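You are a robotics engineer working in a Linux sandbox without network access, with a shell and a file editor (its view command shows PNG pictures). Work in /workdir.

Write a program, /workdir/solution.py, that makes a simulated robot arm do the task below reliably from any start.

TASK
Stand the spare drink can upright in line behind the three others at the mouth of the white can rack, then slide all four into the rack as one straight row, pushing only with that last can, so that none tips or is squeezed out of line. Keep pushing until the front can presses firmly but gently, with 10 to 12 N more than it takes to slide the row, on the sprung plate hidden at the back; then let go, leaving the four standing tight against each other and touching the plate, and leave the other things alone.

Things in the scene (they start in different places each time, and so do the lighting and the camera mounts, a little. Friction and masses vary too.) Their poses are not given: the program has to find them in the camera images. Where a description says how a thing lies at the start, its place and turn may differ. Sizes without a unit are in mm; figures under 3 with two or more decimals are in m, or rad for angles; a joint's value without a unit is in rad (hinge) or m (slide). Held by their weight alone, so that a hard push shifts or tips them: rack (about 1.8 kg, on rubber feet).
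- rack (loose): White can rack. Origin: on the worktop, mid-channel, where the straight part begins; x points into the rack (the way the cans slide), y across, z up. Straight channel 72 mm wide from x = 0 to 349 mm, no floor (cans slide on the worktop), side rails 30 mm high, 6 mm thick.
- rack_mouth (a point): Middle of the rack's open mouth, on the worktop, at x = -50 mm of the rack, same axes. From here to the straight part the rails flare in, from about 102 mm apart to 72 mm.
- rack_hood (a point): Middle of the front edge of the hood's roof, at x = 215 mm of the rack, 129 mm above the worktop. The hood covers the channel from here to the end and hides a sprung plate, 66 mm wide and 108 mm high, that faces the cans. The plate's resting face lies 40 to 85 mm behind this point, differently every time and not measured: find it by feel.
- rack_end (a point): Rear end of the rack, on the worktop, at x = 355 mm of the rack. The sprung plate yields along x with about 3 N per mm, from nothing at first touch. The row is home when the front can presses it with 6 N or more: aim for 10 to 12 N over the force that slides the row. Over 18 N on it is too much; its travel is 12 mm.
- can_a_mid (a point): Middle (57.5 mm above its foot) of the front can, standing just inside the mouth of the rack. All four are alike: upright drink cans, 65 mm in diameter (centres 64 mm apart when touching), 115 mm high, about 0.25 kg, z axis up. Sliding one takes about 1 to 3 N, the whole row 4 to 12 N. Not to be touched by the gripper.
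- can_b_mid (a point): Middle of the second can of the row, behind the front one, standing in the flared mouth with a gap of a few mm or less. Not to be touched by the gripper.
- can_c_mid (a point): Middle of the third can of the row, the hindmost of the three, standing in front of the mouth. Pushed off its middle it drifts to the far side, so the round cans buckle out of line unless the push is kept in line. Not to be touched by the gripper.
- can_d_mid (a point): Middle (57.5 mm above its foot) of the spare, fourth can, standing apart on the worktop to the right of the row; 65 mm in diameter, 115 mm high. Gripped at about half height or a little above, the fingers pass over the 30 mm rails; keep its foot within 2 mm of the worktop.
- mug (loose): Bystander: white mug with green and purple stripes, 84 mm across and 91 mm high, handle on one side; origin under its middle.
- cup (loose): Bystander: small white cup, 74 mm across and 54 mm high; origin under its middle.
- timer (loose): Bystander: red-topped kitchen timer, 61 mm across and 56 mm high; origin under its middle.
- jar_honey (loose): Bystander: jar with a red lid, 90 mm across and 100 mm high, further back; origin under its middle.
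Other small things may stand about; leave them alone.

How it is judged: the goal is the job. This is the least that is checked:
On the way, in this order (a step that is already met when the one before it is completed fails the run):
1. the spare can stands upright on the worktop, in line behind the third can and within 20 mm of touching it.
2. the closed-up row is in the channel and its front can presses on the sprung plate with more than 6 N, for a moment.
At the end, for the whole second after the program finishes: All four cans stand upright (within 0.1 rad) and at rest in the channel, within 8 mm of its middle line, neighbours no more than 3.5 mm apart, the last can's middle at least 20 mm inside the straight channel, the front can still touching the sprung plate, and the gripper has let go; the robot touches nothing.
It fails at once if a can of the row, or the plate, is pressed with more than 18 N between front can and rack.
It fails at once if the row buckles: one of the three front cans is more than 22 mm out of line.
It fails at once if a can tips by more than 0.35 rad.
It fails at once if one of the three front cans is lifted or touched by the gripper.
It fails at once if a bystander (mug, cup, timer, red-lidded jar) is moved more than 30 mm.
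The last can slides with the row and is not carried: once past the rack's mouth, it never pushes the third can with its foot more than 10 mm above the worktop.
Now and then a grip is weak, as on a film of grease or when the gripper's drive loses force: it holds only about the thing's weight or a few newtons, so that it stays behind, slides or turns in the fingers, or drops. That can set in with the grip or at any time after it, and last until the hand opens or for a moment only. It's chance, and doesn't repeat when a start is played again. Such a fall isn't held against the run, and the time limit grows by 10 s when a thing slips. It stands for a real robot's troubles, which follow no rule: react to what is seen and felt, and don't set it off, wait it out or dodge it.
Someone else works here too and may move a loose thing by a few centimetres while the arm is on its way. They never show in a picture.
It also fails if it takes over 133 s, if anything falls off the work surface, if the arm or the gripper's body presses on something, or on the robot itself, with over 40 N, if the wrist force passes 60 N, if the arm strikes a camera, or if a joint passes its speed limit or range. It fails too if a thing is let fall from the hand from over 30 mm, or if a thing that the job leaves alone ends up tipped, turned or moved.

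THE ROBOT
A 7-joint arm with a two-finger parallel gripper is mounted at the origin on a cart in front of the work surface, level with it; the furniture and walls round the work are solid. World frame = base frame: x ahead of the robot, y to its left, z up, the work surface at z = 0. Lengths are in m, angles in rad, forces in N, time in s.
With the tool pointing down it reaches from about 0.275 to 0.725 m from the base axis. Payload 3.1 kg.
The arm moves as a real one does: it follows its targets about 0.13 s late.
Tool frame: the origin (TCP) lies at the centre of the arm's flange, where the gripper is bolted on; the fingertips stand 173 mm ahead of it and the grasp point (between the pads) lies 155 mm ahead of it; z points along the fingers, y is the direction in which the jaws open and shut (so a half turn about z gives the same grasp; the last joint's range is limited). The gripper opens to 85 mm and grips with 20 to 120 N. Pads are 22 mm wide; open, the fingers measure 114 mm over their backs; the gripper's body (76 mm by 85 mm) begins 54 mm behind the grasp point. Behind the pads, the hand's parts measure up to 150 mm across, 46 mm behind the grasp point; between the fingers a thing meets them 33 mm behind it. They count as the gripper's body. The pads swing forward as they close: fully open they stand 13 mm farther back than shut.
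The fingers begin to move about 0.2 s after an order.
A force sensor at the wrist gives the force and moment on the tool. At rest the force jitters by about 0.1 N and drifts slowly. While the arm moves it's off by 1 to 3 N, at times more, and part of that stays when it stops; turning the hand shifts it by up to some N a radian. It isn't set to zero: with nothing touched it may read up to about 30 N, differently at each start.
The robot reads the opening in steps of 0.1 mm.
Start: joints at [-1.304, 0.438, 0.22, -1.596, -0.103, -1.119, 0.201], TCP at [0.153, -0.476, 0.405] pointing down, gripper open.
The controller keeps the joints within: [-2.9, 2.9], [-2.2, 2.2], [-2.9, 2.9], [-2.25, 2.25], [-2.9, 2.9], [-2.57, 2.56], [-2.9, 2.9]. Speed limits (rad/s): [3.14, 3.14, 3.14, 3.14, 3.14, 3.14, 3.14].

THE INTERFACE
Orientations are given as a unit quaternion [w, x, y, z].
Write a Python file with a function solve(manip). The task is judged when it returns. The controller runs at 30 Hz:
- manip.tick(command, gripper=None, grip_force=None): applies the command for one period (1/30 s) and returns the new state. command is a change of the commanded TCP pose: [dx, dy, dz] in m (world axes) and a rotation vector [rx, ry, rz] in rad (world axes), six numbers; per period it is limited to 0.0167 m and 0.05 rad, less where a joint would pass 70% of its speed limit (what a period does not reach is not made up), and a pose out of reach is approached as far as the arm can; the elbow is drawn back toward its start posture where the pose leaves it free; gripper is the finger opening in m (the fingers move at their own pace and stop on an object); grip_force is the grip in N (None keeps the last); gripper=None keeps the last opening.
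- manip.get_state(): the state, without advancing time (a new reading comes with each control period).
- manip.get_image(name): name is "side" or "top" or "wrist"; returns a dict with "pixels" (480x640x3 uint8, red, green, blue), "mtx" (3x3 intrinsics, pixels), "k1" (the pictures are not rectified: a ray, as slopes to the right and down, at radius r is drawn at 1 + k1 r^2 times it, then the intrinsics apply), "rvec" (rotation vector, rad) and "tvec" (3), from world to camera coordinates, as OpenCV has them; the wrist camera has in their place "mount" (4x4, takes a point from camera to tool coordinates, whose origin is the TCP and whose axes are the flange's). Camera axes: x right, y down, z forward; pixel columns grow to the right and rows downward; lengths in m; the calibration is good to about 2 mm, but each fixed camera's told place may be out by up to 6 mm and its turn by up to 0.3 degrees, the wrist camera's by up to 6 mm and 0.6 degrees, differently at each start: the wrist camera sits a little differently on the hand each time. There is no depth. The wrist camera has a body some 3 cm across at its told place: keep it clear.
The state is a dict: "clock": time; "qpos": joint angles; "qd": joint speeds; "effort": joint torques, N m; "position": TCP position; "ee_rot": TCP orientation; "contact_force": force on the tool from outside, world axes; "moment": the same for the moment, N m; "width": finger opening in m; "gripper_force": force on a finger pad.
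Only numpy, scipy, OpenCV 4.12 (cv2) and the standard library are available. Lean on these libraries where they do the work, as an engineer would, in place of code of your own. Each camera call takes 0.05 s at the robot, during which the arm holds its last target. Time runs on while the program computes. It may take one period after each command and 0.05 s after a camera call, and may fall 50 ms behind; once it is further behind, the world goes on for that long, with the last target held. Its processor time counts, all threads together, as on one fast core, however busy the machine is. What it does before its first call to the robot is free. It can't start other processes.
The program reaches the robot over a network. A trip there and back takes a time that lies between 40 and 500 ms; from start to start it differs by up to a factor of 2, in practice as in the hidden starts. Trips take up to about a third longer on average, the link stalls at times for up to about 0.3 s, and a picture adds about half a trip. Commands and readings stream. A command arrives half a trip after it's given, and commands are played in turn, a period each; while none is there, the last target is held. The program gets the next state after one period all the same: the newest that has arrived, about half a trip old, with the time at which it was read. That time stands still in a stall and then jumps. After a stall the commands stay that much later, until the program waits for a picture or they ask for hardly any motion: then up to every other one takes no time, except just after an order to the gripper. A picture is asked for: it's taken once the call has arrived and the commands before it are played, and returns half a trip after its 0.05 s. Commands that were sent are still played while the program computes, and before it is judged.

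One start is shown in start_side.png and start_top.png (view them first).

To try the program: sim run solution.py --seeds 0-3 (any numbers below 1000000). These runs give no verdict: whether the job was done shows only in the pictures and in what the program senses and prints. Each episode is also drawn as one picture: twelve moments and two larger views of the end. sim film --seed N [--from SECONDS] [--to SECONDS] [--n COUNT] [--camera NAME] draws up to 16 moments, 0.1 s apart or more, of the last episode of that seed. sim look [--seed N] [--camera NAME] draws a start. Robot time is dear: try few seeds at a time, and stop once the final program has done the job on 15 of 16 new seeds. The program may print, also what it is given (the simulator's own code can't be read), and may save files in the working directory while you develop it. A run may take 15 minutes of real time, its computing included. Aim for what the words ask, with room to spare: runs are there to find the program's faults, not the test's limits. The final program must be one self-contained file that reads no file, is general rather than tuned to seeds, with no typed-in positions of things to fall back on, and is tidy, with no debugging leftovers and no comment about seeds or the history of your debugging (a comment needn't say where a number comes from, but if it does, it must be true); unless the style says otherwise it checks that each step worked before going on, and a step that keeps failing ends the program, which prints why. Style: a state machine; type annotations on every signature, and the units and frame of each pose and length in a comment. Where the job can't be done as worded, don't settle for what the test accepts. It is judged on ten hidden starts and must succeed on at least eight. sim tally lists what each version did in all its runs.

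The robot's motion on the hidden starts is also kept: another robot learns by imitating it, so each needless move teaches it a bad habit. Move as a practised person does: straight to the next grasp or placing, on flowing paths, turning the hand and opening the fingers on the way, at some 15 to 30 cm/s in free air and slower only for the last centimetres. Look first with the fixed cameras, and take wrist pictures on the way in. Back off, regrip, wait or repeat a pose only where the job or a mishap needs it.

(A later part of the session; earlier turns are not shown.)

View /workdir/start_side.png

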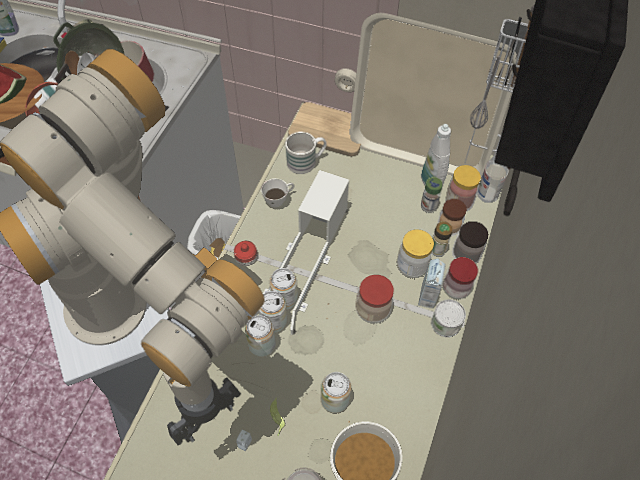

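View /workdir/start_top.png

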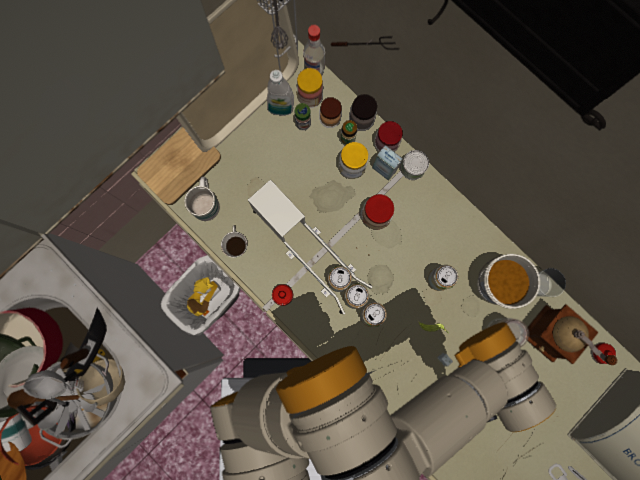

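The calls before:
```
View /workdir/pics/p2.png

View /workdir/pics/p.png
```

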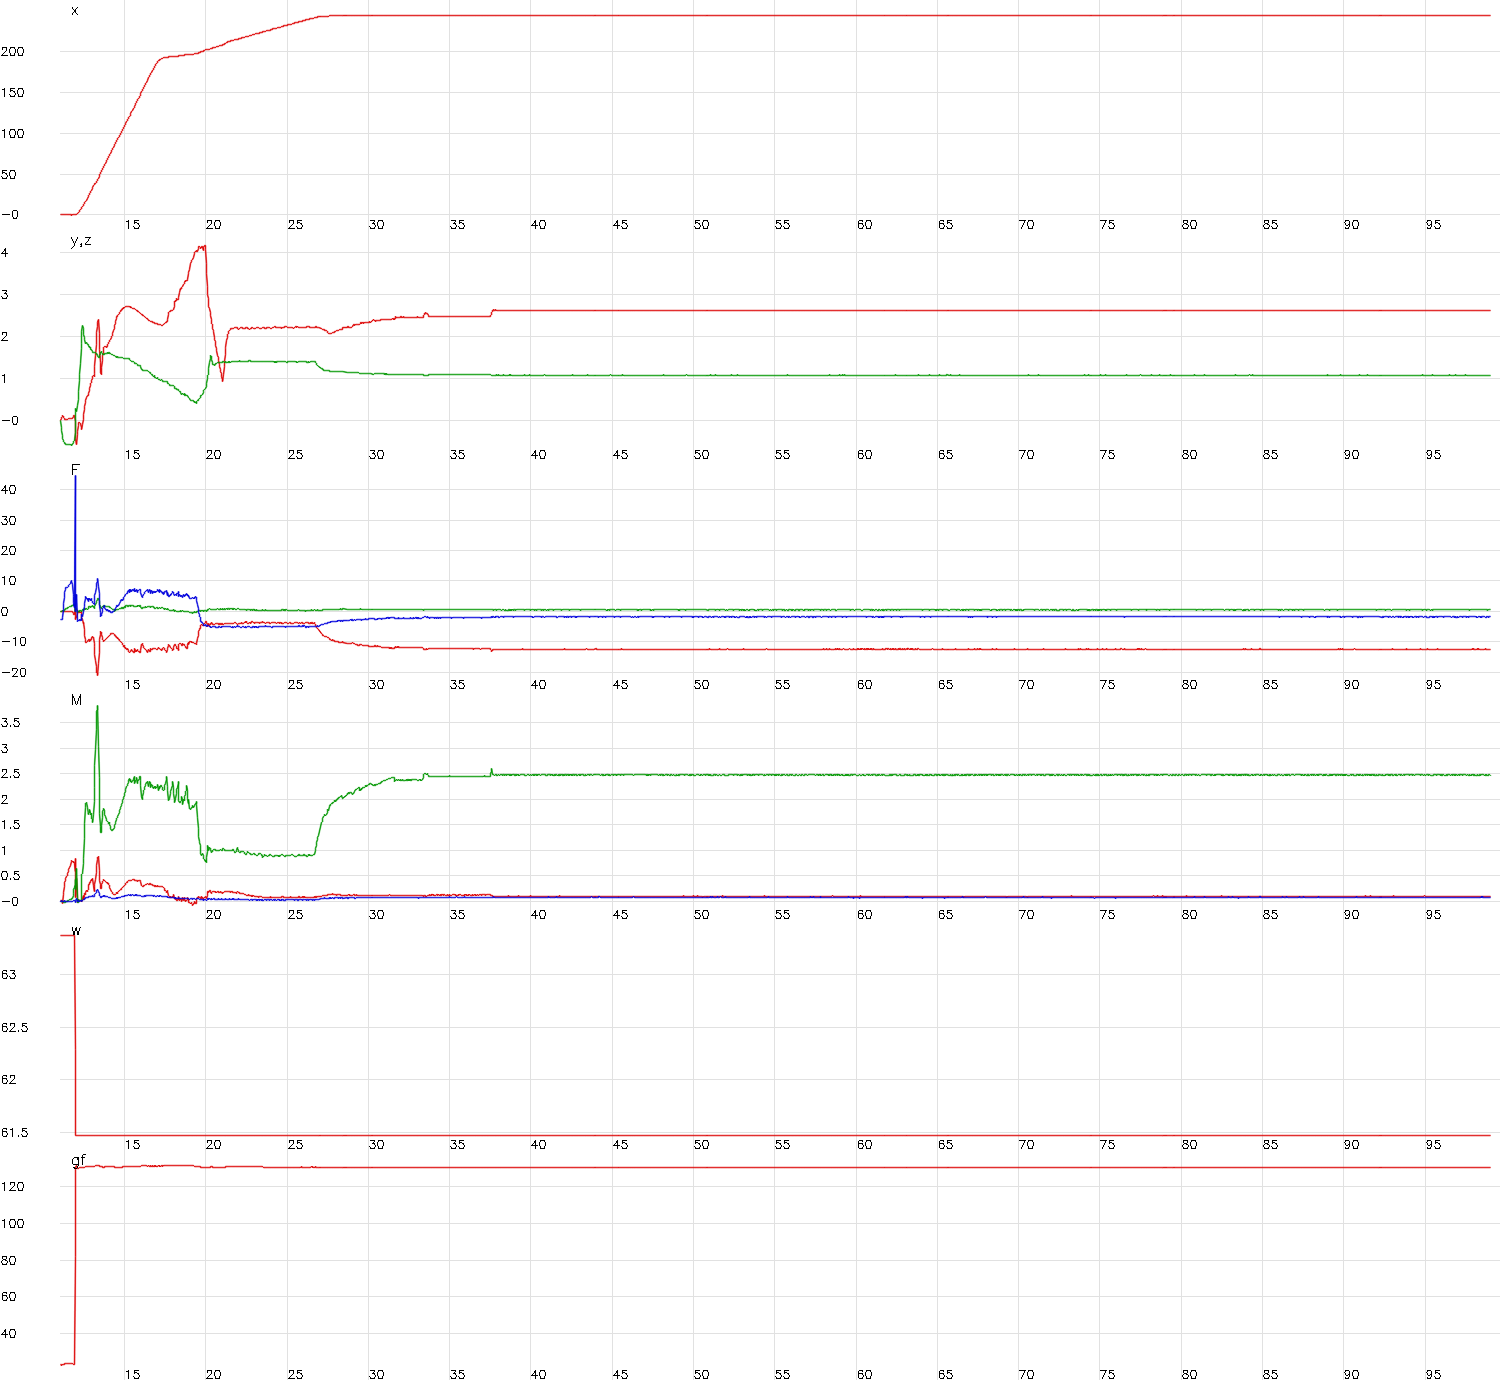

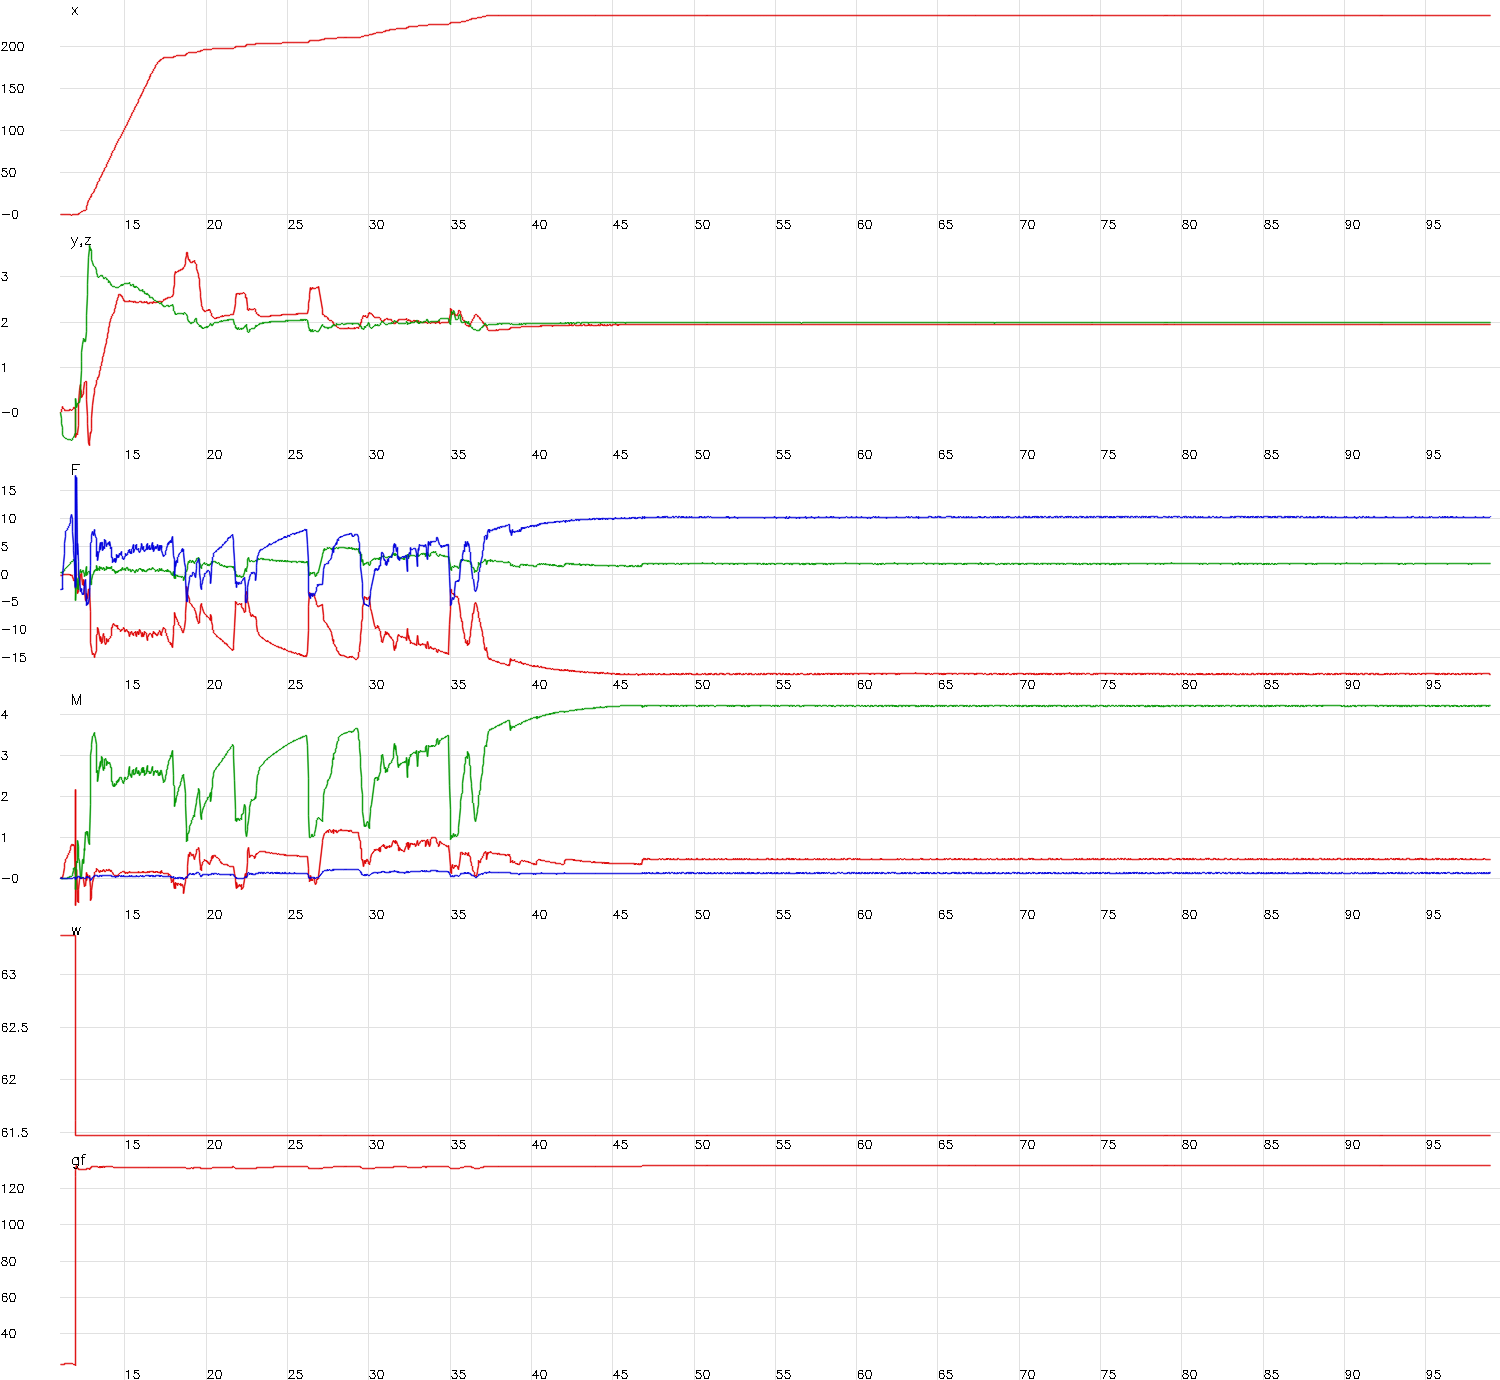

